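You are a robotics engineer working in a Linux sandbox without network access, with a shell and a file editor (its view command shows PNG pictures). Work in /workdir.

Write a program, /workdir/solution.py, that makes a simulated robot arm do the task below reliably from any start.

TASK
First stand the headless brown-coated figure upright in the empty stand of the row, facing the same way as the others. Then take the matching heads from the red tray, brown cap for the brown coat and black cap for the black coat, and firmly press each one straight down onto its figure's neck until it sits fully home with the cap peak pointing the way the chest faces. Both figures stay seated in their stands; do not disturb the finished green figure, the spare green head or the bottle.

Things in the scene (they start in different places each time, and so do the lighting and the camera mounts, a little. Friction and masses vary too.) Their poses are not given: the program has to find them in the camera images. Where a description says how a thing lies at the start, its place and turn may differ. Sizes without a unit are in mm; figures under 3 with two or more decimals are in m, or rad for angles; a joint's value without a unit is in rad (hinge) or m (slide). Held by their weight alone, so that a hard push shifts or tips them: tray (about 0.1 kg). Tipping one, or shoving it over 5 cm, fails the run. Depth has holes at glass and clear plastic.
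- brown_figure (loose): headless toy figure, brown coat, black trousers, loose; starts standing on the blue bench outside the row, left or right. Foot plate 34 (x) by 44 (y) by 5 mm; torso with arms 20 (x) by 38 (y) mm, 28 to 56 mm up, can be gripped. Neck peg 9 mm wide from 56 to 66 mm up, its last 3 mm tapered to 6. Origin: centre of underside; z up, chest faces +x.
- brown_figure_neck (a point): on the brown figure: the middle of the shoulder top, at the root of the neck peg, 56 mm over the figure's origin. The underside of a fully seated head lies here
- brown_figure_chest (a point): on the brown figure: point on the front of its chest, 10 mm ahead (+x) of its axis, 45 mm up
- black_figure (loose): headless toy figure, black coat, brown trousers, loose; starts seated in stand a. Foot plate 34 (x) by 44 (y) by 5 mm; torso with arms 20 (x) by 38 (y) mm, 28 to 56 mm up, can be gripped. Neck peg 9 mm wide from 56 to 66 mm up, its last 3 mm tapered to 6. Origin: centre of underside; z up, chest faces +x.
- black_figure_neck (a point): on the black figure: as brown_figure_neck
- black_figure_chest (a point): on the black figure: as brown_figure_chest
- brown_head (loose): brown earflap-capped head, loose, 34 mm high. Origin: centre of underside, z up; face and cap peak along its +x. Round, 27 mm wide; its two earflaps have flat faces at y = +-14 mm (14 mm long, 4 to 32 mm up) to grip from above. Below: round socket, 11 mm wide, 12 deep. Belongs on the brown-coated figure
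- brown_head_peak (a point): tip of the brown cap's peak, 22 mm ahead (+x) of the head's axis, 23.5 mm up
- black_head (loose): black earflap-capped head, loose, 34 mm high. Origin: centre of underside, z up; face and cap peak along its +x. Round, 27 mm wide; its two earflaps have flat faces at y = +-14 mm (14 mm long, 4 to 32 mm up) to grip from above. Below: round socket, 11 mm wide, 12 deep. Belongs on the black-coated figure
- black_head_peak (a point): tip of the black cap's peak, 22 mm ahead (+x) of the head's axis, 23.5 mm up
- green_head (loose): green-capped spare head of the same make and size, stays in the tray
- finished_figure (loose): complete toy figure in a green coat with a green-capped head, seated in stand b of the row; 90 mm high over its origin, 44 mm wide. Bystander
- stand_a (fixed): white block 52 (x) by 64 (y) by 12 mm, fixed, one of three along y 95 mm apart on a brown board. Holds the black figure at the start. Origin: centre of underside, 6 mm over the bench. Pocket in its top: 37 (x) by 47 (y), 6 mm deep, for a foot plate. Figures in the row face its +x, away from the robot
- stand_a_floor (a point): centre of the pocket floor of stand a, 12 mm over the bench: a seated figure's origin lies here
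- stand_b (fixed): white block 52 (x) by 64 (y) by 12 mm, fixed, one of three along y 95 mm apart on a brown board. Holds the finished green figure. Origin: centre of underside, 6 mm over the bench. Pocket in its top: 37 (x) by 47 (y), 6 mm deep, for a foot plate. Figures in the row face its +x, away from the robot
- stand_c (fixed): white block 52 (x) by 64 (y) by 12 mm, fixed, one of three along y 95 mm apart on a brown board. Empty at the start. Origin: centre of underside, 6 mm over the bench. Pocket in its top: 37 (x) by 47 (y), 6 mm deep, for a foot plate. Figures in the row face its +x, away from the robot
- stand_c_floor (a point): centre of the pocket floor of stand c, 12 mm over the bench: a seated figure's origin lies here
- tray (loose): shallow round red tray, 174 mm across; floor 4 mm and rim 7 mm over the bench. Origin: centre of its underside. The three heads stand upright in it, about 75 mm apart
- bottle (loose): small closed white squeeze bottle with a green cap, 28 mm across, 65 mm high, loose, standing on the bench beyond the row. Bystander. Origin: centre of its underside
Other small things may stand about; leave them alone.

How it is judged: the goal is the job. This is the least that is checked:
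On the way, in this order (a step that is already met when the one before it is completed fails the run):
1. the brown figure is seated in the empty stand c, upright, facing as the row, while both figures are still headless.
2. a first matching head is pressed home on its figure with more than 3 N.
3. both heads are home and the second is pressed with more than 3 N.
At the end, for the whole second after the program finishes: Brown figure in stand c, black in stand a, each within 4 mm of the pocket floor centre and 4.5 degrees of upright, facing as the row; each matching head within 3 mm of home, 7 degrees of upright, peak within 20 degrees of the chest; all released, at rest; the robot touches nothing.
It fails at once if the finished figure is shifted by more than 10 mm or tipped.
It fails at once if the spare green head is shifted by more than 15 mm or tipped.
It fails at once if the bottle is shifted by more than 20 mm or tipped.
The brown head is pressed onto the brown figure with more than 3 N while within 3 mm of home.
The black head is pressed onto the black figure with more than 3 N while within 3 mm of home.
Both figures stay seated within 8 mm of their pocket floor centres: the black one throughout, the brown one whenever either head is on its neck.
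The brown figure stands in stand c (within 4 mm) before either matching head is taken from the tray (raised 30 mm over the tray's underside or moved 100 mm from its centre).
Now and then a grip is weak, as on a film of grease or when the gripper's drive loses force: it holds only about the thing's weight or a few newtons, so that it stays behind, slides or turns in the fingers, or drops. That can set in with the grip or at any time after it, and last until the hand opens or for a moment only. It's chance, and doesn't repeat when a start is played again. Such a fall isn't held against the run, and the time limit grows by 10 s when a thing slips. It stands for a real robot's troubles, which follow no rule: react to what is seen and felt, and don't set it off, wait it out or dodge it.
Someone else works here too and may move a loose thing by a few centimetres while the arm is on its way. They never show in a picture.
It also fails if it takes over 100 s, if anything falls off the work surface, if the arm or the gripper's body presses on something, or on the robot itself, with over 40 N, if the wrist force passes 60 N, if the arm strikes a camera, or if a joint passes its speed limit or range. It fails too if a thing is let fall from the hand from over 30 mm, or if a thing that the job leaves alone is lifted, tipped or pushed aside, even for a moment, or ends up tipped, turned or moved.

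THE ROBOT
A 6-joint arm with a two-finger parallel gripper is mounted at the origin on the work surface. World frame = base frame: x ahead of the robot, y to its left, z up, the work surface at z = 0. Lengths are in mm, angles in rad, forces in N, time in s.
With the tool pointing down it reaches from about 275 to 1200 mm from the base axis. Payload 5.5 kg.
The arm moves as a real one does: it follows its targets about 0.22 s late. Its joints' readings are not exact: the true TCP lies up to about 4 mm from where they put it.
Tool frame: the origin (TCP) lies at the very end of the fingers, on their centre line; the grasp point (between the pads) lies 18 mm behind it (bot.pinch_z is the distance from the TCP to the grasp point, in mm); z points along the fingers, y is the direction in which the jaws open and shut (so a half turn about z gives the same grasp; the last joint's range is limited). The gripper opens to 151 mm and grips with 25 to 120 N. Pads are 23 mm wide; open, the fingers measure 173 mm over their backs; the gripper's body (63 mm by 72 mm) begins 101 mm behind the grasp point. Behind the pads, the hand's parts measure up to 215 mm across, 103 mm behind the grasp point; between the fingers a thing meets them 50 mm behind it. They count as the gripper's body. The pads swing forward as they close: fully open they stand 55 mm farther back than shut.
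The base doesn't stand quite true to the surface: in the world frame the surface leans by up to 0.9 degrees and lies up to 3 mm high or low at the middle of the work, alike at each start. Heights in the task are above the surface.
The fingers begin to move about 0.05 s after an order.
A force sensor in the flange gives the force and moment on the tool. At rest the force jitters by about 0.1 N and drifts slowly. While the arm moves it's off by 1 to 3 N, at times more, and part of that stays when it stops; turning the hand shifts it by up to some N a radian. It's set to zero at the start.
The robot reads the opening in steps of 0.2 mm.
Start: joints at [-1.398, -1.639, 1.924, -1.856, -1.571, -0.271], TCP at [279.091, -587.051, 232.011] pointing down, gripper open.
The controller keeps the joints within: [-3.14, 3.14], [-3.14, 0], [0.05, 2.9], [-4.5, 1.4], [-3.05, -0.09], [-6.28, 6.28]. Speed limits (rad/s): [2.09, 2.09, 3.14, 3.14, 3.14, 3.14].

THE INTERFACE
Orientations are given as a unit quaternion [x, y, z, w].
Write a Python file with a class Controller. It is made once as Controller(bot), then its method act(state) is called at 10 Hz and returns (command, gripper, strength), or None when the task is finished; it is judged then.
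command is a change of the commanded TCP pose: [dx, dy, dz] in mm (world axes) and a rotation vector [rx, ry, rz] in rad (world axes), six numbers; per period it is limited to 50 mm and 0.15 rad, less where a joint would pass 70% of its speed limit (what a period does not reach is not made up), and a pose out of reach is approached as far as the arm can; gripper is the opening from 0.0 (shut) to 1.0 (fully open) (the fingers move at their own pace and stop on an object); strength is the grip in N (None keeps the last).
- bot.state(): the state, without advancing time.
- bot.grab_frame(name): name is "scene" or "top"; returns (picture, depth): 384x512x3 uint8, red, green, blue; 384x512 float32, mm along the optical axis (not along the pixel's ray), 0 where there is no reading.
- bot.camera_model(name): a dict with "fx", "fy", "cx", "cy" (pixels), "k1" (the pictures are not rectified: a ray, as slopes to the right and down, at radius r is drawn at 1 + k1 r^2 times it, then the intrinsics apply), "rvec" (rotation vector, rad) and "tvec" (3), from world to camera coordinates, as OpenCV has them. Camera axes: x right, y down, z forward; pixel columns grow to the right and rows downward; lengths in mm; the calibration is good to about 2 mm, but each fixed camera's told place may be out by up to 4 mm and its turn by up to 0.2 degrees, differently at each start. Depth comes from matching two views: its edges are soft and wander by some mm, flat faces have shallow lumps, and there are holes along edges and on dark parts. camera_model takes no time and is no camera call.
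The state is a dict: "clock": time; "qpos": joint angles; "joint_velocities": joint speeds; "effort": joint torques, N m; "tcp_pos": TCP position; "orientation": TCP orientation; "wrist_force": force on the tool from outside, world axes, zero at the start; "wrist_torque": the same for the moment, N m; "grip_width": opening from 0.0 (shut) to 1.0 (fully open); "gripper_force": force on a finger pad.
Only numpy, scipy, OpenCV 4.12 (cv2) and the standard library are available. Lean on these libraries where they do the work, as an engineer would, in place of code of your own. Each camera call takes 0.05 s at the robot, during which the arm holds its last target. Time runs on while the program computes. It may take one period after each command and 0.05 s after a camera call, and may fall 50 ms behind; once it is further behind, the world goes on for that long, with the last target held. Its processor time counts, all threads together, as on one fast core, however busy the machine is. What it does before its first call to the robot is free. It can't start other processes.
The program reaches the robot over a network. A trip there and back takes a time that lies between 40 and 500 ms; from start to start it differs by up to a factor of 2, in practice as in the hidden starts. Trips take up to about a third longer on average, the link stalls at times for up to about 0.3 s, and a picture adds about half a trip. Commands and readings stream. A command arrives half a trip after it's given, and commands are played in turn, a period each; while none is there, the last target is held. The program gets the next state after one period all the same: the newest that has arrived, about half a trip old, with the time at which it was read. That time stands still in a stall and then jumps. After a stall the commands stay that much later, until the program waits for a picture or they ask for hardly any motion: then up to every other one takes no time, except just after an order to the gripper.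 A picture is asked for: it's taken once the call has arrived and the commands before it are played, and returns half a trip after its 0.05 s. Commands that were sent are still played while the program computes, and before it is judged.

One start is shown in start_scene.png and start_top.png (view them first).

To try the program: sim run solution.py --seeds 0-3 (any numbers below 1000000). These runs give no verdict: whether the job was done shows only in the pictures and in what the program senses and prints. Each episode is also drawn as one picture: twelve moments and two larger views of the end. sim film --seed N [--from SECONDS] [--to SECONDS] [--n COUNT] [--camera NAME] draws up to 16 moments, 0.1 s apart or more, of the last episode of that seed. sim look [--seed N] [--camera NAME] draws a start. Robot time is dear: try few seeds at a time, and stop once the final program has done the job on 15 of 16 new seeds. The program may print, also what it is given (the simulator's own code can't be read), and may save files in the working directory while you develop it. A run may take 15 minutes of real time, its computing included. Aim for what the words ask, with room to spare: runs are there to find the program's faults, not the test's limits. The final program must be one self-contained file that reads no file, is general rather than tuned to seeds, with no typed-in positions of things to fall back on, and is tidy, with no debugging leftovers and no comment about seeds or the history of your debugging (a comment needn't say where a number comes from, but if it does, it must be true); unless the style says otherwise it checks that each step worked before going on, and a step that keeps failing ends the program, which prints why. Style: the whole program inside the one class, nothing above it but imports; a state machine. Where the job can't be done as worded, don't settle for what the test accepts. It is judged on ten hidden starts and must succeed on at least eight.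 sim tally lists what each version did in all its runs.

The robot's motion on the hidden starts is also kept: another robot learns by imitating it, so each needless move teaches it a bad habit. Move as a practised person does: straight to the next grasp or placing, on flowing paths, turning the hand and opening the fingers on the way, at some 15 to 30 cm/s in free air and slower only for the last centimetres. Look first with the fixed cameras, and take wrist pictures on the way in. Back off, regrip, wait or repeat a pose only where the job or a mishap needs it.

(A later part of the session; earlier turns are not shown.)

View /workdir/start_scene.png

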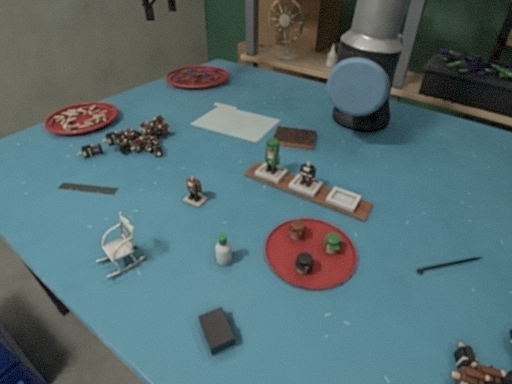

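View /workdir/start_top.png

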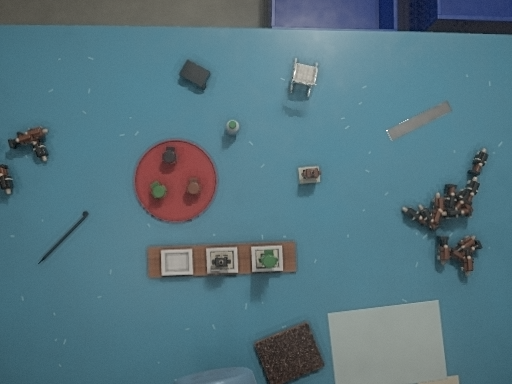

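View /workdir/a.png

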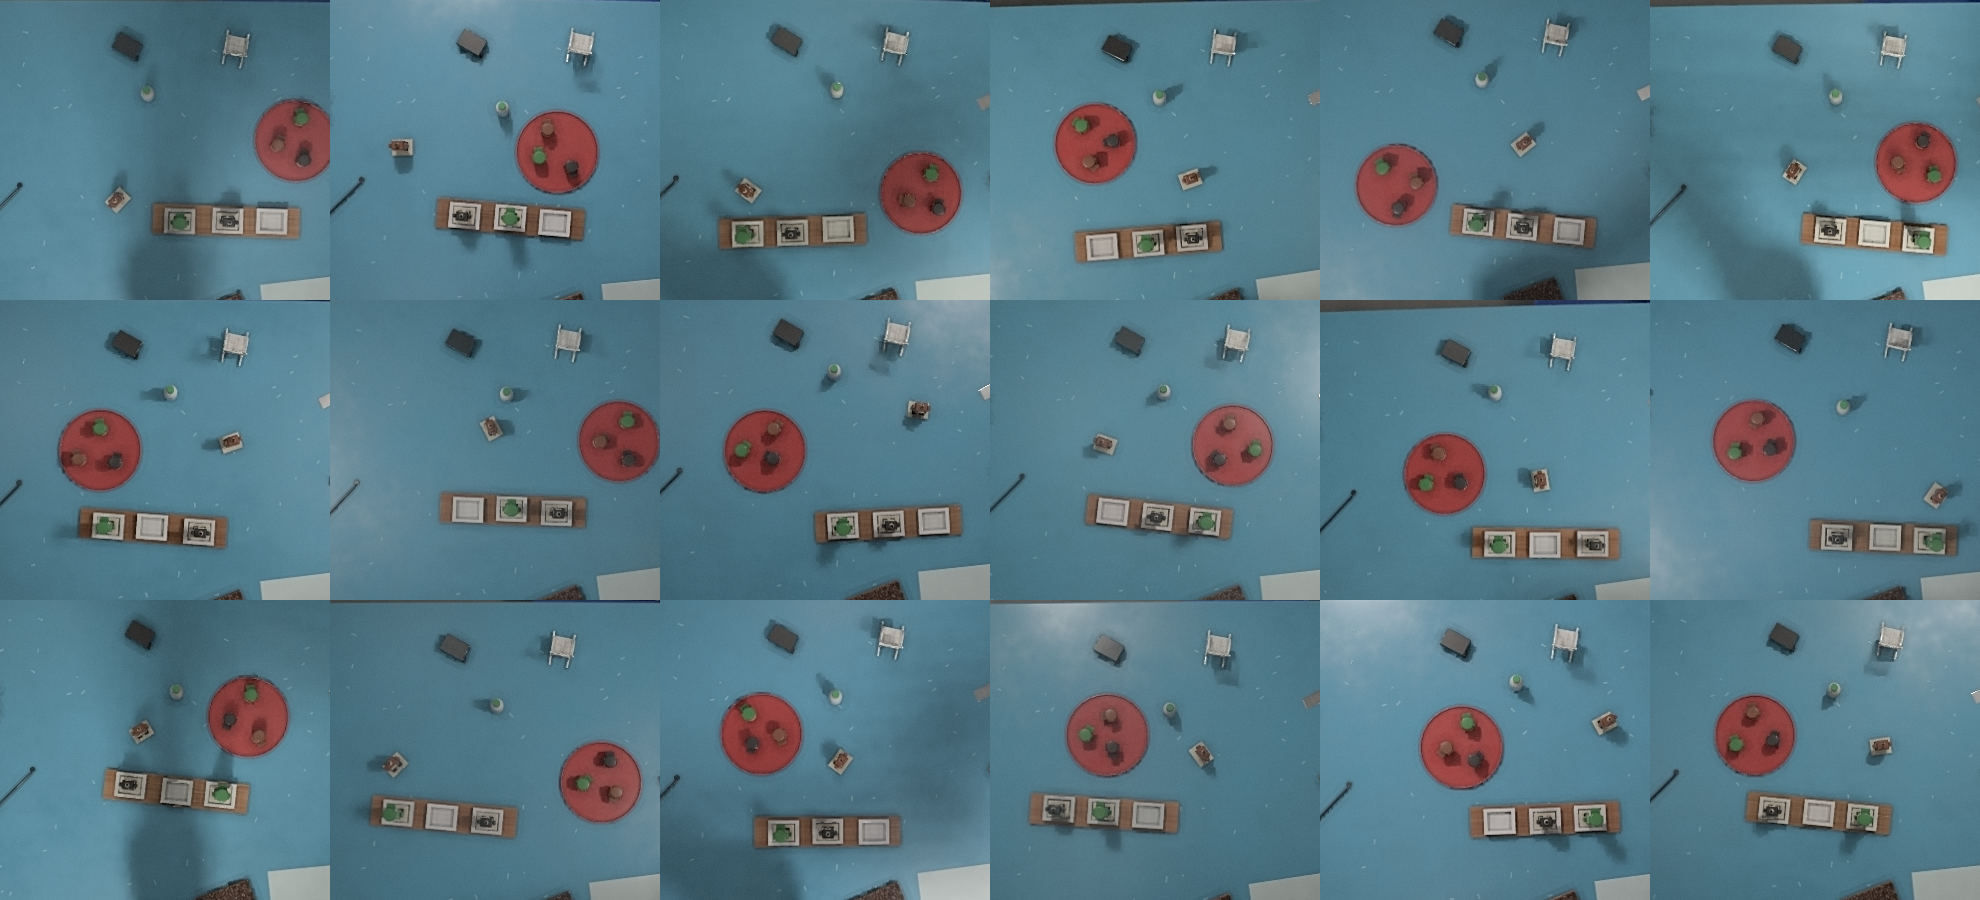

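```bash
cd /workdir; cat > vis.py <<'E'
from types import SimpleNamespace

import cv2
import numpy as np
from scipy import ndimage
from scipy.spatial.transform import Rotation


class Controller:
    # Nominal colours (red, green, blue) of well lit upward faces; the fits adapt them.
    WHITE, CREAM, WOOD, RED = (200, 200, 195), (185, 185, 165), (130, 90, 65), (160, 55, 55)
    SKIN, BADGE, PAD = (170, 150, 125), (215, 215, 195), (45, 55, 60)
    CLOTH = {"brown": (115, 72, 55), "black": (48, 50, 50), "green": (65, 125, 65)}

    # ------------------------------------------------------------------ cameras

    def make_camera(self, name):
        m = self.bot.camera_model(name)
        rot = cv2.Rodrigues(np.asarray(m["rvec"], float))[0]
        focal, centre = np.array([m["fx"], m["fy"]]), np.array([m["cx"], m["cy"]])
        drawn = (np.dstack(np.meshgrid(np.arange(512), np.arange(384))) - centre) / focal
        slope = drawn
        for _ in range(6):
            slope = drawn / (1 + m["k1"] * (slope ** 2).sum(2, keepdims=True))
        rays = np.dstack([slope, np.ones((384, 512))]).astype(np.float32)
        return SimpleNamespace(name=name, rot=rot, pos=-rot.T @ m["tvec"], focal=focal,
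                               centre=centre, k1=m["k1"], rays=rays)

    @staticmethod
    def project(cam, points):
        p = (points - cam.pos) @ cam.rot.T
        slope = p[..., :2] / p[..., 2:]
        return slope * (1 + cam.k1 * (slope ** 2).sum(-1, keepdims=True)) * cam.focal + cam.centre

    @staticmethod
    def cloud(shot):
        """The point behind every pixel; pixels without depth are put far below the bench."""
        cam = shot.cam
        points = cv2.transform(cam.rays * shot.depth[..., None], np.c_[cam.rot.T, cam.pos])
        points[shot.depth <= 0] = (0, 0, -1000)
        return points

    def look(self, name):
        picture, depth = self.bot.grab_frame(name)
        return SimpleNamespace(cam=self.cameras[name], rgb=picture.astype(np.float32), depth=depth,
                               state=self.bot.state())

    def level(self, shot):
        """Put the camera into a frame whose z = 0 is the blue bench; return that frame's pose."""
        points, rgb = self.cloud(shot)[::2, ::2], shot.rgb[::2, ::2]
        blue = (rgb[..., 2] > 1.15 * rgb[..., 0]) & (np.abs(points[..., 2]) < 25)
        near = np.linalg.norm(points[..., :2] - self.WORK_CENTRE, axis=2) < 330
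        p = points[blue & near].astype(float)
        design = np.c_[p[:, :2] - self.WORK_CENTRE, np.ones(len(p))]
        keep = np.ones(len(p), bool)
        for _ in range(4):
            plane = np.linalg.lstsq(design[keep], p[keep, 2], rcond=None)[0]
            error = np.abs(p[:, 2] - design @ plane)
            keep = error < 3.5 * np.median(error)
        lean, height = np.array([plane[1], -plane[0], 0]), plane[2]
        rot, shift = self.bench_pose(lean, height)
        shot.cam.rot, shot.cam.pos = shot.cam.rot @ rot, rot.T @ (shot.cam.pos - shift)
        return lean, height

    WORK_CENTRE = np.array([560.0, 0.0])

    def bench_pose(self, lean, height):
        rot = Rotation.from_rotvec(lean).as_matrix()
        return rot, np.r_[self.WORK_CENTRE, height] - rot @ np.r_[self.WORK_CENTRE, 0]

    # ------------------------------------------------------------------ shapes

    @staticmethod
    def prism(outline, z0, z1, colour, layer, sides=1):
        """An upright convex solid. Higher layers are drawn over lower ones; `sides` neighbouring
        side faces share one colour."""
        n = len(outline)
        corners = np.r_[np.c_[outline, np.full(n, z0)], np.c_[outline, np.full(n, z1)]]
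        faces = [(np.arange(n, 2 * n), 0), (np.arange(n)[::-1], -1)]
        faces += [(np.array([i, (i + 1) % n, n + (i + 1) % n, n + i]), 1 + i // sides) for i in range(n)]
        return SimpleNamespace(corners=corners, faces=faces, colour=np.array(colour, float), layer=layer)

    def box(self, x0, x1, y0, y1, *rest):
        return self.prism(np.array([[x0, y0], [x1, y0], [x1, y1], [x0, y1]], float), *rest)

    def disc(self, radius, *rest, corners=16):
        a = np.arange(corners) * 2 * np.pi / corners
        return self.prism(radius * 1.01 * np.c_[np.cos(a), np.sin(a)], *rest, sides=corners // 4)

    def figure_shape(self, coat):
        cloth, trousers = self.CLOTH[coat], self.CLOTH["brown" if coat == "black" else "black"]
        parts = [self.box(-17, 17, -22, 22, 0, 5, self.CREAM, 3),
                 self.box(-9.5, 9.5, -13, 13, 28, 56, cloth, 6),
                 self.box(9.5, 10.3, -7, 7, 44, 52, self.BADGE, 6),
                 self.disc(4, 56, 65, self.SKIN, 7, corners=8)]
        for y in (-7, 7):
            parts += [self.box(-6, 10, y - 4.7, y + 4.7, 5, 10, self.CLOTH["black"], 4),
                      self.box(-5, 5, y - 4.3, y + 4.3, 10, 28, trousers, 5)]
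        return parts + [self.box(-5, 5, y - 3, y + 3, 30, 54, cloth, 6) for y in (-16, 16)]

    def head_shape(self, cap):
        cloth = self.CLOTH[cap]
        return [self.disc(12.7, 0, 22, self.SKIN, 8), self.box(5, 22, -9.5, 9.5, 22, 24.5, cloth, 9),
                self.disc(13.3, 23, 34, cloth, 10)] + [
                    self.box(-7, 7, y - 1, y + 1, 4, 31, cloth, 8) for y in (-13, 13)]

    def stand_shape(self):
        return [self.box(-26, 26, -32, 32, 6, 18, self.WHITE, 1),
                self.box(-18.5, 18.5, -23.5, 23.5, 18, 18, 0.3 * np.array(self.WHITE), 2)]

    def pad_shape(self, opening):
        return [self.box(-11.5, 11.5, y - 5.5, y + 5.5, 0, 45, self.PAD, 6)
                for y in (-opening / 2 - 5.5, opening / 2 + 5.5)]

    # ------------------------------------------------------------------ fitting shapes to pictures

    @staticmethod
    def turn(yaw):
        c, s = np.cos(yaw), np.sin(yaw)
        return np.array([[c, -s, 0], [s, c, 0], [0, 0, 1]])

    def fit(self, shot, parts, pose, free, around=(), backdrop=None, below=None, rounds=6, debug=None):
        """Refine `pose` (x, y, z, yaw) of a shape along the directions `free` by drawing it and
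        comparing with the picture. Each face's colour is solved for as well. `around` are
        (parts, pose) drawn at a fixed place; only the shape up to the height `below` is compared."""
        cam, fine = shot.cam, 6
        pose, free = np.array(pose, float), np.array(free, float)
        own = np.concatenate([p.corners for p in parts])
        placed = [(p, p.corners @ self.turn(q[3]).T + q[:3])
                  for group, q in [(parts, pose), *around] for p in group]
        fixed = np.concatenate([c for _, c in placed])[len(own):]

        faces, priors, first = [], [], 0
        for part, corners in placed:
            rank = part.layer, -np.linalg.norm(corners.mean(0)[:2] - cam.pos[:2])
            index = np.array([f[:3] for f, _ in part.faces])
            a, b, c = corners[index].transpose(1, 0, 2)
            normals = np.cross(b - a, c - b)
            labels = {}
            for (face, group), normal, at in zip(part.faces, normals, a):
                if normal @ (cam.pos - at) > 0:
                    if group not in labels:
                        priors.append(part.colour * (0.65 if group else 1))
                        labels[group] = len(priors)
                    faces.append((rank, face + first, labels[group]))
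            first += len(corners)
        faces.sort(key=lambda f: f[0])
        priors, count = np.array(priors), len(priors) + 1

        seen = own.copy()
        if below is not None:
            seen[:, 2] = np.minimum(seen[:, 2], below)
        outline = self.project(cam, seen @ self.turn(pose[3]).T + pose[:3])
        low = np.floor(outline.min(0)).astype(int) - 7
        w, h = np.ceil(outline.max(0)).astype(int) + 8 - low
        if min(low) < 0 or low[0] + w > 512 or low[1] + h > 384:
            return SimpleNamespace(pose=pose, cost=np.inf)
        window = np.s_[low[1]:low[1] + h, low[0]:low[0] + w]
        mask, first = np.zeros((h, w), np.uint8), 0
        for part in parts:
            hull = cv2.convexHull(np.int32((outline[first:first + len(part.corners)] - low) * 16))
            cv2.fillConvexPoly(mask, hull, 1, shift=4)
            first += len(part.corners)
        distance = cv2.distanceTransform(1 - mask, cv2.DIST_L2, 3)
        used = distance <= 3.5
        bins = (np.arange(h * fine)[:, None] // fine * w + np.arange(w * fine) // fine) * count

        def coverage(q):
            corners = np.r_[own @ self.turn(q[3]).T + q[:3], fixed]
            pixels = np.int32(np.round(((self.project(cam, corners) - low + 0.5) * fine - 0.5) * 16))
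            canvas = np.zeros((h * fine, w * fine), np.uint8)
            for _, face, label in faces:
                cv2.fillConvexPoly(canvas, pixels[face], label, shift=4)
            share = np.bincount((bins + canvas).ravel(), minlength=h * w * count)
            share = share.reshape(h, w, count).astype(np.float32) / fine ** 2
            return cv2.GaussianBlur(share, (5, 5), self.BLUR[cam.name])[used]

        picture = shot.rgb[window]
        if backdrop is None:
            behind = cv2.inpaint(picture.astype(np.uint8), np.uint8(distance <= 2.5), 3, cv2.INPAINT_TELEA)
            behind = cv2.GaussianBlur(behind.astype(np.float32), (0, 0), 1.0)[used]
        else:
            rim = (distance > 2.5) & (distance < 7)
            behind = backdrop[window][used] * np.median(picture[rim] / (backdrop[window][rim] + 1))
        hue = behind / (np.linalg.norm(behind, axis=1, keepdims=True) + 1)
        target, weight = picture[used], np.ones(used.sum())

        def misfit(share, colours):
            return target - share[:, :1] * behind - share[:, 1:] @ colours

        def forgive(error, share):
            """Shadows darken the background without changing its hue."""
            return error - 0.6 * share[:, :1] * (error * hue).sum(1, keepdims=True) * hue

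        for step in range(rounds + 1):
            share = coverage(pose)
            design = share[:, 1:] * weight[:, None]
            normal = design.T @ share[:, 1:] + self.COLOUR_PRIOR * np.eye(count - 1)
            colours = priors + np.linalg.solve(normal, design.T @ misfit(share, priors))
            error = forgive(misfit(share, colours), share)
            size = (error ** 2).sum(1) / self.OUTLIER ** 2
            weight = 1 / (1 + size)
            if step == rounds:
                break
            slopes = []
            for direction in free:
                change = misfit(coverage(pose + direction), colours) - misfit(share, colours)
                change -= share[:, 1:] @ np.linalg.solve(normal, design.T @ change)
                slopes.append((forgive(change, share) * np.sqrt(weight)[:, None]).ravel())
            move = -np.linalg.lstsq(np.array(slopes).T, (error * np.sqrt(weight)[:, None]).ravel(), rcond=None)[0]
            pose = pose + np.clip(1.4 * move, -4, 4) @ free
        cost = np.log1p(size).sum() + self.COLOUR_PRIOR * ((colours - priors) ** 2).sum() / self.OUTLIER ** 2
        if self.dbg is not None:
            im = picture * 0.5; im[used] = target - misfit(share, colours); self.dbg.append((picture, im))
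        return SimpleNamespace(pose=pose, cost=cost / len(size), total=cost)

    dbg = None
    BLUR = {"top": 0.5, "scene": 0.8}
    COLOUR_PRIOR, OUTLIER = 0.5, 25.0
    SLIDE = [(0.6, 0, 0, 0), (0, 0.6, 0, 0)]
    SLIDE_AND_TURN = SLIDE + [(0, 0, 0, 0.04)]

    # ------------------------------------------------------------------ finding things

    def blobs(self, shot, centre, radius, ceiling=130.0):
        """Everything that rises over the stands' rims within `radius` of `centre`."""
        points = self.cloud(shot).reshape(-1, 3)
        inside = np.flatnonzero((points[:, 2] > 15) & (points[:, 2] < ceiling))
        inside = inside[np.linalg.norm(points[inside, :2] - centre, axis=1) < radius]
        points, rgb = points[inside], shot.rgb.reshape(-1, 3)[inside]
        high = points[:, 2] > 24
        points, rgb = points[high], rgb[high]
        cell = ((points[:, :2] - centre + radius) / 4).astype(int)
        grid = np.zeros((int(radius / 2) + 2,) * 2, bool)
        grid[cell[:, 0], cell[:, 1]] = True
        labels, count = ndimage.label(grid, np.ones((3, 3)))
        labels = labels[cell[:, 0], cell[:, 1]]
        found = []
        for label in np.flatnonzero(np.bincount(labels, minlength=1) >= 30):
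            p, colour = points[labels == label], rgb[labels == label]
            height = np.percentile(p[:, 2], 85)
            top = p[:, 2] > height - 7
            r, g, b = np.median(colour[top], 0)
            kind = "green" if g > 1.25 * r and g > 1.25 * b else "brown" if r > 1.17 * g else \
                "black" if g < 110 else "pale"
            size = np.sort(cv2.minAreaRect(p[:, :2])[1])
            found.append(SimpleNamespace(xy=p[top, :2].mean(0), height=height, kind=kind, size=size,
                                         points=p, rgb=(r, g, b)))
        return found

    def find_row(self, shot):
        """Rough poses of the three stands: white blocks 95 mm apart, raised over the bench."""
        points = self.cloud(shot)
        raised = cv2.medianBlur(points[..., 2], 5)
        pale = shot.rgb.min(2) / shot.rgb.max(2).clip(1) > 0.8
        white = np.float32(pale & (raised > 8) & (raised < 26))
        grid = np.dstack(np.meshgrid(*[np.arange(-450, 450, 3.0) + c for c in self.WORK_CENTRE], indexing="ij"))
        pixels = self.project(shot.cam, np.dstack([grid, np.full(grid.shape[:2], 18.0)])).astype(np.float32)
        plan = cv2.remap(white, pixels, None, cv2.INTER_LINEAR)
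        offsets = np.dstack(np.meshgrid(*[np.arange(-150, 151, 3.0)] * 2, indexing="ij"))
        best = (-np.inf,)
        for yaw in np.radians(np.arange(-30, 31, 3)):
            x, y = np.abs(offsets @ self.turn(yaw)[:2, :2]).transpose(2, 0, 1)
            y = np.minimum(y, np.abs(y - 95))
            block = (x < 26) & (y < 32)
            kernel = 1.0 * (block & ((x > 14) | (y > 20))) - 0.5 * (~block & (x < 40) & (y < 48))
            _, score, _, (col, row) = cv2.minMaxLoc(cv2.filter2D(plan, -1, kernel) / kernel.clip(0).sum())
            best = max(best, (score, yaw, row, col))
        score, yaw, row, col = best
        along = self.turn(yaw)[:2, 1]
        return score, [np.r_[grid[row, col] + k * 95 * along, 0, yaw] for k in (-1, 0, 1)]
E
cat > t1.py <<'E'
import pickle,numpy as np,cv2,time,sys
from vis import *
np.set_printoptions(precision=2,suppress=True,linewidth=200)
class Bot:
    def __init__(s,d): s.d=d
    def camera_model(s,n): return s.d[n+"_m"]
    def grab_frame(s,n): return s.d[n][0]
    def state(s): return None
def load(i):
    c=Controller(); c.bot=Bot(pickle.load(open(f"data/s{i}.pkl","rb"))); c.cameras={n:c.make_camera(n) for n in("top","scene")}
    T,S=c.look("top"),c.look("scene"); c.level(T);c.level(S); return c,T,S
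def sheet(rows,f="a.png",z=150):
    out=[]
    for r in rows:
        out.append(np.hstack([cv2.resize(np.clip(im[...,::-1]*1.25,0,255).astype(np.uint8),(z,z),interpolation=cv2.INTER_CUBIC) for p in r for im in p]))
    w=max(o.shape[1] for o in out)
    cv2.imwrite(f,np.vstack([np.pad(o,((0,0),(0,w-o.shape[1]),(0,0))) for o in out]))
if __name__=="__main__":
  for i in range(24):
    c,T,S=load(i);t=time.time();sc,row=c.find_row(T);print(i,round(sc,2),row[1],round(time.time()-t,2))
    if i<4:
      for sh in (T,S):
        for b in c.blobs(sh,np.array([600,0]),330): print("   ",sh.cam.name,b.xy,round(float(b.height)),b.kind,b.size,np.array(b.rgb),len(b.points))
E
python3 t1.py
```

```text
0 0.75 [446.  -42.    0.   -0.1] 0.1
Traceback (most recent call last):
  File "/workdir/t1.py", line 23, in <module>
    for b in c.blobs(sh,np.array([600,0]),330): print("   ",sh.cam.name,b.xy,round(float(b.height)),b.kind,b.size,np.array(b.rgb),len(b.points))
             ~~~~~~~^^^^^^^^^^^^^^^^^^^^^^^^^^
  File "/workdir/vis.py", line 246, in blobs
    size = np.sort(cv2.minAreaRect(p[:, :2])[1])
                   ~~~~~~~~~~~~~~~^^^^^^^^^^
cv2.error: OpenCV(4.12.0) /io/opencv/modules/imgproc/src/convhull.cpp:143: error: (-215:Assertion failed) total >= 0 && (depth == CV_32F || depth == CV_32S) in function 'convexHull'
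```

```bash
cd /workdir; sed -i 's/cv2.minAreaRect(p\[:, :2\])/cv2.minAreaRect(np.float32(p[:, :2]).copy())/' vis.py; python3 t1.py; python3 -c "
from t1 import *
c,T,S=load(0);print(c.cloud(T).dtype,T.depth.dtype)"
```

```text
0 0.75 [446.  -42.    0.   -0.1] 0.09
    top [ 439.8  -135.41] 102 green [43.6  44.95] [ 78. 113.  76.] 358
    top [444.64 -40.26] 68 black [34.5  39.81] [57. 53. 48.] 224
    top [563.76  94.56] 58 brown [22.97 37.25] [106.  81.  68.] 163
    top [606.09 -27.8 ] 38 green [23.99 31.3 ] [ 82. 115.  76.] 135
    top [634.49 -96.51] 40 black [27.21 31.8 ] [66. 59. 57.] 167
    top [675.65 -29.23] 39 brown [29.06 29.57] [117.5  79.   63. ] 162
    top [769.74 -20.  ] 61 green [23.58 27.91] [ 80. 116.  88.] 136
    top [ 836.84 -132.85] 50 pale [48.62 49.9 ] [152. 154. 149.] 389
    top [844.51  96.05] 27 black [29.68 45.1 ] [47. 47. 45.] 59
    scene [ 437.51 -134.1 ] 96 black [33.73 43.84] [71. 94. 77.] 322
    scene [444.6  -42.66] 66 black [32.6  46.28] [62. 71. 72.] 227
    scene [561.57  93.41] 58 brown [24.11 36.38] [99.  84.5 80. ] 207
    scene [603.22 -30.2 ] 39 black [27.07 41.86] [ 89. 108.  81.] 164
    scene [630.52 -96.83] 38 black [31.78 34.52] [59.  60.  62.5] 144
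    scene [669.58 -28.69] 39 brown [31.51 35.43] [114.  78.  68.] 190
    scene [763.74 -20.3 ] 61 pale [25.7  28.87] [ 80.5 117.   97. ] 275
    scene [ 812.99 -130.39] 66 pale [52.84 71.71] [118. 129. 129.] 699
    scene [837.47  98.16] 25 black [32.33 47.76] [89. 92. 92.] 77
1 0.76 [452.  138.    0.    0.1] 0.1
    top [444.74 232.16] 102 green [42.51 49.41] [ 87. 128.  85.] 339
    top [457.55  40.65] 69 black [27.01 50.03] [66. 62. 56.] 222
    top [612.29  69.37] 58 brown [24.22 33.58] [110.  82.  69.] 154
    top [628.5  -70.94] 39 brown [29.27 29.89] [125.  87.  71.] 157
    top [ 672.29 -129.36] 38 black [26.9  30.02] [69. 64. 61.] 145
    top [683.6  -49.22] 40 green [28.51 31.38] [ 86. 119.  79.] 160
    top [768.23  19.91] 59 green [23.46 28.6 ] [ 86. 126.  97.] 126
    top [838.2  100.86] 27 black [33.9  50.94] [61. 62. 60.] 91
    scene [454.48 229.51] 97 green [38.87 39.35] [ 78. 106.  83.] 603
    scene [466.73  38.06] 66 black [34.32 39.45] [69.5 72.  74. ] 296
    scene [619.74  63.69] 56 brown [29.87 39.05] [99.  84.  75.5] 345
    scene [634.34 -73.87] 38 brown [34.2  37.17] [124.  79.  66.] 177
    scene [ 676.59 -133.68] 39 black [29.66 39.65] [62. 57. 56.] 177
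    scene [689.8  -53.65] 39 green [28.25 37.77] [ 89. 118.  80.] 219
    scene [773.32  14.77] 61 green [24.96 33.2 ] [ 83. 125.  98.] 353
2 0.8 [422.   -87.     0.    -0.05] 0.09
    top [421.26 -87.64] 66 black [26.73 44.56] [45. 42. 39.] 221
    top [430.98   7.91] 102 green [40.64 45.5 ] [ 67. 102.  66.] 298
    top [523.75  49.18] 56 brown [21.38 42.75] [94. 68. 56.] 174
    top [667.44  80.57] 60 green [25.66 27.3 ] [ 77.  108.5  83. ] 138
    top [ 671.94 -104.13] 39 brown [25.88 32.63] [103.   69.   55.5] 151
    top [711.02 -35.5 ] 37 black [27.62 32.02] [57. 49. 48.] 149
    top [754.15 -80.63] 36 green [25.22 28.66] [ 70. 102.  65.] 133
    top [848.69  98.68] 27 black [37.75 47.52] [44. 45. 45.] 70
    scene [431.78  11.53] 94 green [30.68 60.67] [ 76. 101.  73.] 358
    scene [420.36 -83.87] 65 black [26.95 42.21] [77. 76. 68.] 183
    scene [521.84  52.18] 55 brown [26.83 39.21] [104.  78.  65.] 243
    scene [667.67 -98.65] 38 brown [33.12 36.18] [109.   76.5  64. ] 156
    scene [663.93  84.46] 60 green [26.11 31.18] [ 82. 126.  97.] 260
    scene [707.67 -31.87] 39 brown [32.81 37.13] [68. 56. 53.] 195
    scene [750.3  -76.44] 38 green [32.65 32.82] [ 84. 108.  73.] 189
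    scene [849.8  106.01] 25 black [27.33 36.13] [77. 75. 71.] 69
3 0.79 [461.  87.   0.   0.] 0.09
    top [467.03  86.98] 101 green [40.34 40.63] [ 76. 112.  75.] 289
    top [461.39 184.52] 68 black [21.48 48.39] [57.  54.5 49.5] 182
    top [614.42  45.06] 37 black [23.22 30.09] [70.5 63.  61. ] 131
    top [623.14 -68.29] 56 brown [23.51 38.74] [96. 72. 59.] 164
    top [631.15 113.  ] 39 green [25.39 31.44] [ 83.  112.   76.5] 146
    top [684.34  64.88] 38 brown [23.55 34.76] [119.  84.  71.] 156
    top [762.71   7.56] 58 green [25.31 29.56] [ 89. 133.  98.] 144
    top [ 829.86 -133.18] 50 pale [47.63 53.19] [161. 165. 160.] 474
    top [839.96  96.82] 27 black [34.62 46.83] [66. 66. 64.] 156
    scene [474.96  90.79] 95 green [37.35 41.04] [ 79.  114.5  83. ] 479
    scene [466.93 188.36] 67 black [30.44 37.03] [88. 87. 81.] 332
    scene [617.19  49.06] 38 brown [34.13 36.58] [62. 51. 49.] 187
    scene [627.25 -62.52] 56 brown [24.14 43.7 ] [116.  99.  89.] 256
    scene [635.24 118.94] 38 green [27.6  36.91] [ 90. 117.  77.] 215
    scene [687.14  69.61] 38 brown [31.91 37.56] [130.  82.  65.] 237
    scene [765.51  13.7 ] 60 green [26.75 38.27] [ 94. 149. 111.] 320
    scene [ 817.04 -127.84] 64 pale [60.04 80.08] [171.  178.  172.5] 754
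4 0.79 [470.    0.    0.   -0.1] 0.09
5 0.83 [464.    27.     0.    -0.05] 0.09
6 0.81 [ 473. -120.    0.    0.] 0.09
7 0.82 [470.     3.     0.    -0.05] 0.09
8 0.77 [440.   69.    0.    0.1] 0.1
9 0.78 [428.    39.     0.     0.05] 0.1
10 0.81 [431.   -75.     0.    -0.05] 0.1
11 0.78 [437.  -90.    0.   -0.1] 0.09
12 0.75 [452.    39.     0.    -0.05] 0.09
13 0.79 [485.    -9.     0.    -0.05] 0.09
14 0.82 [ 440.   -123.      0.      0.05] 0.09
15 0.78 [464.   30.    0.   -0.1] 0.09
16 0.8 [425. -90.   0.   0.] 0.09
17 0.78 [ 419. -105.    0.    0.] 0.1
18 0.78 [509.   12.    0.   -0.1] 0.1
19 0.81 [482.  123.    0.   -0.1] 0.09
20 0.76 [428.  -3.   0.   0.] 0.1
21 0.76 [500.  114.    0.   -0.1] 0.1
22 0.74 [467.   -90.     0.     0.05] 0.1
23 0.82 [464.     9.     0.    -0.05] 0.1
float32 float32
```

```bash
cd /workdir; python3 - <<'E'
s=open("vis.py").read()
s=s.replace('''"green" if g > 1.25 * r and g > 1.25 * b else "brown" if r > 1.17 * g else \\
                "black" if g < 110 else "pale"''','''"green" if g > 1.13 * max(r, b) else "brown" if r > g + 15 else "black" if g < 110 else "pale"''')
open("vis.py","w").write(s)
E
cat > t2.py <<'E'
from t1 import *
rows=[]
for i in range(int(sys.argv[1]),int(sys.argv[2])):
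    c,T,S=load(i);sc,row=c.find_row(T); 
    bt=c.blobs(T,np.array([600,0]),400);bs=c.blobs(S,np.array([600,0]),400)
    def near(bl,xy): return min(bl,key=lambda b:np.linalg.norm(b.xy-xy))
    small=[b for b in bt if b.size[1]<56 and 32<b.height<110 and b.kind!="pale"]
    off=np.median([near(bs,b.xy).xy-b.xy for b in small],0)
    o4=np.r_[off,0,0]; print("seed",i,off)
    pics=[]
    def F(*a,**k):
        c.dbg=[];t=time.time();r=c.fit(*a,**k);r.pic=c.dbg[-1];r.t=time.time()-t;return r
    for q in row:
        b=near(bt,q[:2]); kind="empty" if np.linalg.norm(b.xy-q[:2])>25 else "black" if b.height<85 else "green"
        rs=[]
        for sh,o in ((T,0*o4),(S,o4)):
            p=q+o
            for k in range(2):
                ar=[([c.box(-34,34,-62,62,0,6,c.WOOD,0)],p)]
                sh_=c.stand_shape()[:1]
                if kind!="empty": ar.append((c.figure_shape(kind),p+[0,0,12,0]))
                if kind=="green": ar.append((c.head_shape(kind),p+[0,0,68,0]))
                r=F(sh,sh_,p,c.SLIDE_AND_TURN,ar,rounds=4);p=r.pose
            rs.append(r)
        print(" stand",kind,rs[0].pose,rs[1].pose-rs[0].pose,round(rs[0].cost,2),round(rs[1].cost,2),round(r.t,3))
        if kind=="empty": pics+=[rs[0].pic,rs[1].pic]
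    b=[b for b in small if b.kind=="brown" and 50<b.height<70][0]
    ev=np.linalg.eigh(np.cov(b.points[:,:2].T))[1][:,0];yaw=np.arctan2(ev[1],ev[0])
    r=F(T,c.figure_shape("brown"),np.r_[b.xy,0,yaw],c.SLIDE_AND_TURN)
    res=[]
    for k in (0,np.pi):
        a=F(T,c.figure_shape("brown"),r.pose+[0,0,0,k],c.SLIDE_AND_TURN,rounds=4)
        s=F(S,c.figure_shape("brown"),a.pose+o4,c.SLIDE,rounds=4);s=F(S,c.figure_shape("brown"),s.pose,c.SLIDE,rounds=3);res.append((a,s))
    res.sort(key=lambda x:x[0].cost+x[1].cost)
    a,s=res[0]
    print(" fig",a.pose,s.pose-a.pose,"margins",np.array([res[1][0].cost-a.cost,res[1][1].cost-s.cost]),round(a.cost,2),round(s.cost,2),round(s.t,3));pics+=[a.pic,s.pic]
    for kind in("brown","black"):
        b=[b for b in small if b.kind==kind and 33<b.height<45 and abs(b.xy[1])<330][0]
        rs=sorted([F(T,c.head_shape(kind),np.r_[b.xy,4,y],c.SLIDE_AND_TURN[:2]+[(0,0,0,.1)],rounds=4) for y in np.arange(6)*np.pi/3],key=lambda r:r.cost)
        a=F(T,c.head_shape(kind),rs[0].pose,c.SLIDE_AND_TURN[:2]+[(0,0,0,.1)])
        s=F(S,c.head_shape(kind),a.pose+o4,c.SLIDE_AND_TURN[:2]+[(0,0,0,.1)],rounds=4);s=F(S,c.head_shape(kind),s.pose,c.SLIDE_AND_TURN[:2]+[(0,0,0,.1)],rounds=4)
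        print(" head",kind,a.pose,s.pose-a.pose,np.array([r.cost for r in rs]),round(s.cost,2));pics+=[a.pic,s.pic]
    rows.append(pics)
sheet(rows,z=124)
E
python3 t2.py 0 10
```

View /workdir/a.png

```text
seed 0 [-2.87 -0.33]
 stand green [ 438.16 -136.94    0.     -0.11] [-4.95 -1.68  0.   -0.01] 0.87 0.58 0.014
 stand black [446.06 -41.17   0.    -0.1 ] [-2.54 -1.31  0.    0.02] 1.18 0.7 0.011
 stand empty [456.74  47.96   0.    -0.1 ] [-3.76 -4.98  0.    0.02] 0.82 0.53 0.007
 fig [564.53  94.36   0.     2.21] [-5.59 -2.88  0.    0.  ] margins [0.   0.02] 0.67 0.42 0.006
 head brown [673.58 -25.99   4.     2.45] [-2.68  0.72  0.    0.14] [0.17 0.18 0.18 0.2  0.2  0.2 ] 0.28
 head black [634.63 -97.82   4.     0.18] [-4.75 -1.25  0.    0.54] [0.2  0.2  0.21 0.22 0.23 0.23] 0.16
seed 1 [ 6.31 -4.26]
 stand black [458.6   42.77   0.     0.08] [ 9.87 -5.34  0.    0.05] 1.27 0.92 0.012
 stand empty [451.63 136.02   0.     0.09] [ 7.63 -8.28  0.    0.01] 0.81 0.7 0.008
 stand green [441.55 233.07   0.     0.08] [ 8.06 -5.04  0.   -0.  ] 1.16 0.89 0.015
 fig [613.08  68.28   0.    -2.84] [ 5.05 -5.47  0.    0.  ] margins [0.11 0.03] 0.51 0.5 0.008
 head brown [626.57 -67.99   4.     2.58] [ 7.29 -9.48  0.    0.59] [0.15 0.16 0.16 0.17 0.18 0.18] 0.33
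 head black [ 672.45 -130.21    4.      1.3 ] [ 3.99 -4.05  0.   -0.11] [0.22 0.24 0.26 0.27 0.28 0.28] 0.25
seed 2 [-3.57  3.68]
 stand empty [ 415.63 -183.53    0.     -0.08] [-2.51 -0.2   0.    0.05] 0.71 0.36 0.005
 stand black [422.11 -88.22   0.    -0.1 ] [-0.79 -2.16  0.    0.09] 1.07 0.77 0.01
 stand green [430.21   6.17   0.    -0.09] [-2.34  5.64  0.    0.01] 0.81 0.64 0.014
 fig [524.41  47.96   0.    -2.63] [-3.09  2.67  0.    0.  ] margins [0.   0.06] 0.63 0.3 0.006
 head brown [ 671.37 -103.54    4.     -0.04] [-4.65  2.13  0.    0.07] [0.15 0.16 0.16 0.16 0.16 0.17] 0.21
 head black [711.48 -34.75   4.     1.28] [-6.26  0.54  0.    0.35] [0.19 0.2  0.2  0.21 0.24 0.24] 0.34
seed 3 [4.08 4.73]
 stand empty [463.02  -7.07   0.     0.02] [-1.87  1.62  0.    0.01] 0.7 0.3 0.007
 stand green [465.87  85.96   0.     0.01] [-1.9   2.96  0.   -0.01] 0.94 0.48 0.016
 stand black [462.61 181.82   0.     0.02] [-2.96  4.51  0.   -0.  ] 1.08 0.59 0.014
 fig [623.93 -70.04   0.     0.42] [1.75 4.07 0.   0.  ] margins [0.03 0.02] 0.56 0.36 0.007
 head brown [685.43  65.44   4.     2.15] [1.47 1.77 0.   0.15] [0.15 0.16 0.16 0.18 0.19 0.21] 0.22
 head black [616.38  44.25   4.     2.47] [ 1.29  2.79  0.   -0.21] [0.19 0.19 0.2  0.21 0.23 0.24] 0.44
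seed 4 [5.83 4.22]
 stand black [459.75 -94.58   0.    -0.09] [ 6.13  1.68  0.   -0.  ] 1.29 0.63 0.011
 stand empty [469.85   0.51   0.    -0.1 ] [4.99 2.12 0.   0.02] 0.78 0.66 0.007
 stand green [476.28  95.95   0.    -0.1 ] [5.49 0.59 0.   0.12] 0.86 0.67 0.016
 fig [612.77 134.32   0.     0.52] [1.94 2.61 0.   0.  ] margins [0.06 0.07] 0.35 0.32 0.008
 head brown [ 586.26 -168.42    4.      3.52] [8.82 1.3  0.   0.26] [0.19 0.21 0.21 0.21 0.22 0.24] 0.22
 head black [ 662.82 -138.86    4.      0.21] [ 4.74  4.56  0.   -0.2 ] [0.21 0.26 0.28 0.29 0.29 0.33] 0.23
seed 5 [8.3 3.1]
 stand green [458.98 -69.07   0.    -0.04] [8.01 5.51 0.   0.  ] 0.82 0.71 0.014
 stand black [463.38  29.08   0.    -0.06] [ 6.06 -0.66  0.    0.02] 1.03 0.61 0.014
 stand empty [470.04 123.99   0.    -0.04] [ 5.93 -2.82  0.    0.01] 0.7 0.54 0.008
 fig [609.69 146.6    0.     0.01] [ 4.12 -0.09  0.    0.  ] margins [0.07 0.08] 0.48 0.55 0.009
 head brown [ 622.52 -192.71    4.      2.34] [ 6.5  -0.01  0.    0.28] [0.12 0.13 0.13 0.13 0.14 0.14] 0.28
 head black [ 594.19 -118.45    4.      2.61] [2.2  1.29 0.   0.06] [0.16 0.17 0.17 0.19 0.19 0.21] 0.4
seed 6 [7.4  5.45]
 stand empty [ 472.86 -215.11    0.     -0.03] [8.33 5.8  0.   0.02] 0.61 0.62 0.006
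 stand black [ 473.01 -122.78    0.     -0.04] [7.69 3.35 0.   0.03] 0.94 0.62 0.011
 stand green [471.65 -22.62   0.    -0.04] [ 7.22 -0.55  0.    0.03] 0.66 0.66 0.015
 fig [514.06 108.68   0.     0.82] [5.45 3.05 0.   0.  ] margins [0.04 0.08] 0.38 0.36 0.007
 head brown [ 630.24 -222.61    4.      0.04] [6.46 2.07 0.   0.3 ] [0.14 0.14 0.14 0.15 0.15 0.16] 0.22
 head black [ 601.89 -279.5     4.      0.06] [8.75 8.81 0.   0.52] [0.18 0.22 0.23 0.24 0.25 0.25] 0.28
seed 7 [5.3  6.98]
 stand empty [464.22 -91.66   0.    -0.06] [-1.64  1.33  0.    0.01] 0.79 0.27 0.007
 stand green [473.14   1.08   0.    -0.05] [-1.61  2.15  0.   -0.  ] 1.01 0.3 0.016
 stand black [474.88  96.02   0.    -0.05] [11.38  2.75  0.    0.01] 1.03 0.67 0.014
 fig [613.06 234.05   0.     0.04] [3.86 3.33 0.   0.  ] margins [-0.03  0.03] 0.58 0.42 0.01
 head brown [657.84 -70.67   4.     5.87] [0.12 2.31 0.   0.48] [0.15 0.16 0.16 0.17 0.18 0.19] 0.14
 head black [ 580.98 -121.54    4.      3.56] [0.96 3.22 0.   0.  ] [0.22 0.24 0.26 0.26 0.26 0.29] 0.33
seed 8 [6.9  4.39]
 stand empty [448.06 -25.89   0.     0.05] [7.05 3.84 0.   0.01] 0.57 0.55 0.006
 stand black [438.31  68.67   0.     0.05] [6.82 0.84 0.   0.03] 0.87 0.53 0.012
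 stand green [433.49 162.45   0.     0.05] [5.02 0.52 0.   0.02] 0.65 0.55 0.015
 fig [524.11 164.85   0.     5.68] [3.39 2.79 0.   0.  ] margins [ 0.08 -0.03] 0.4 0.33 0.008
 head brown [ 512.85 -170.77    4.      5.45] [ 0.68  1.25  0.   -0.11] [0.12 0.12 0.13 0.13 0.13 0.14] 0.21
 head black [ 497.08 -231.32    4.      3.18] [ 3.01  3.47  0.   -0.35] [0.2  0.21 0.24 0.26 0.26 0.27] 0.3
seed 9 [-4.29  0.59]
 stand black [437.06 -54.12   0.     0.06] [-3.67 -3.03  0.   -0.  ] 1.19 0.83 0.011
 stand green [428.43  37.4    0.     0.05] [-5.78  0.16  0.    0.02] 0.92 0.65 0.018
 stand empty [423.02 134.81   0.     0.05] [-5.61 -1.63  0.    0.01] 0.74 0.48 0.007
 fig [560.87 -54.51   0.     0.32] [-7.12 -0.46  0.    0.  ] margins [0.04 0.02] 0.36 0.49 0.007
 head brown [601.63 158.28   4.     0.56] [-7.53 -1.6   0.    0.22] [0.15 0.16 0.16 0.17 0.19 0.21] 0.31
 head black [644.69 107.53   4.     3.6 ] [-5.22  1.02  0.    0.16] [0.19 0.2  0.2  0.22 0.23 0.23] 0.31
```

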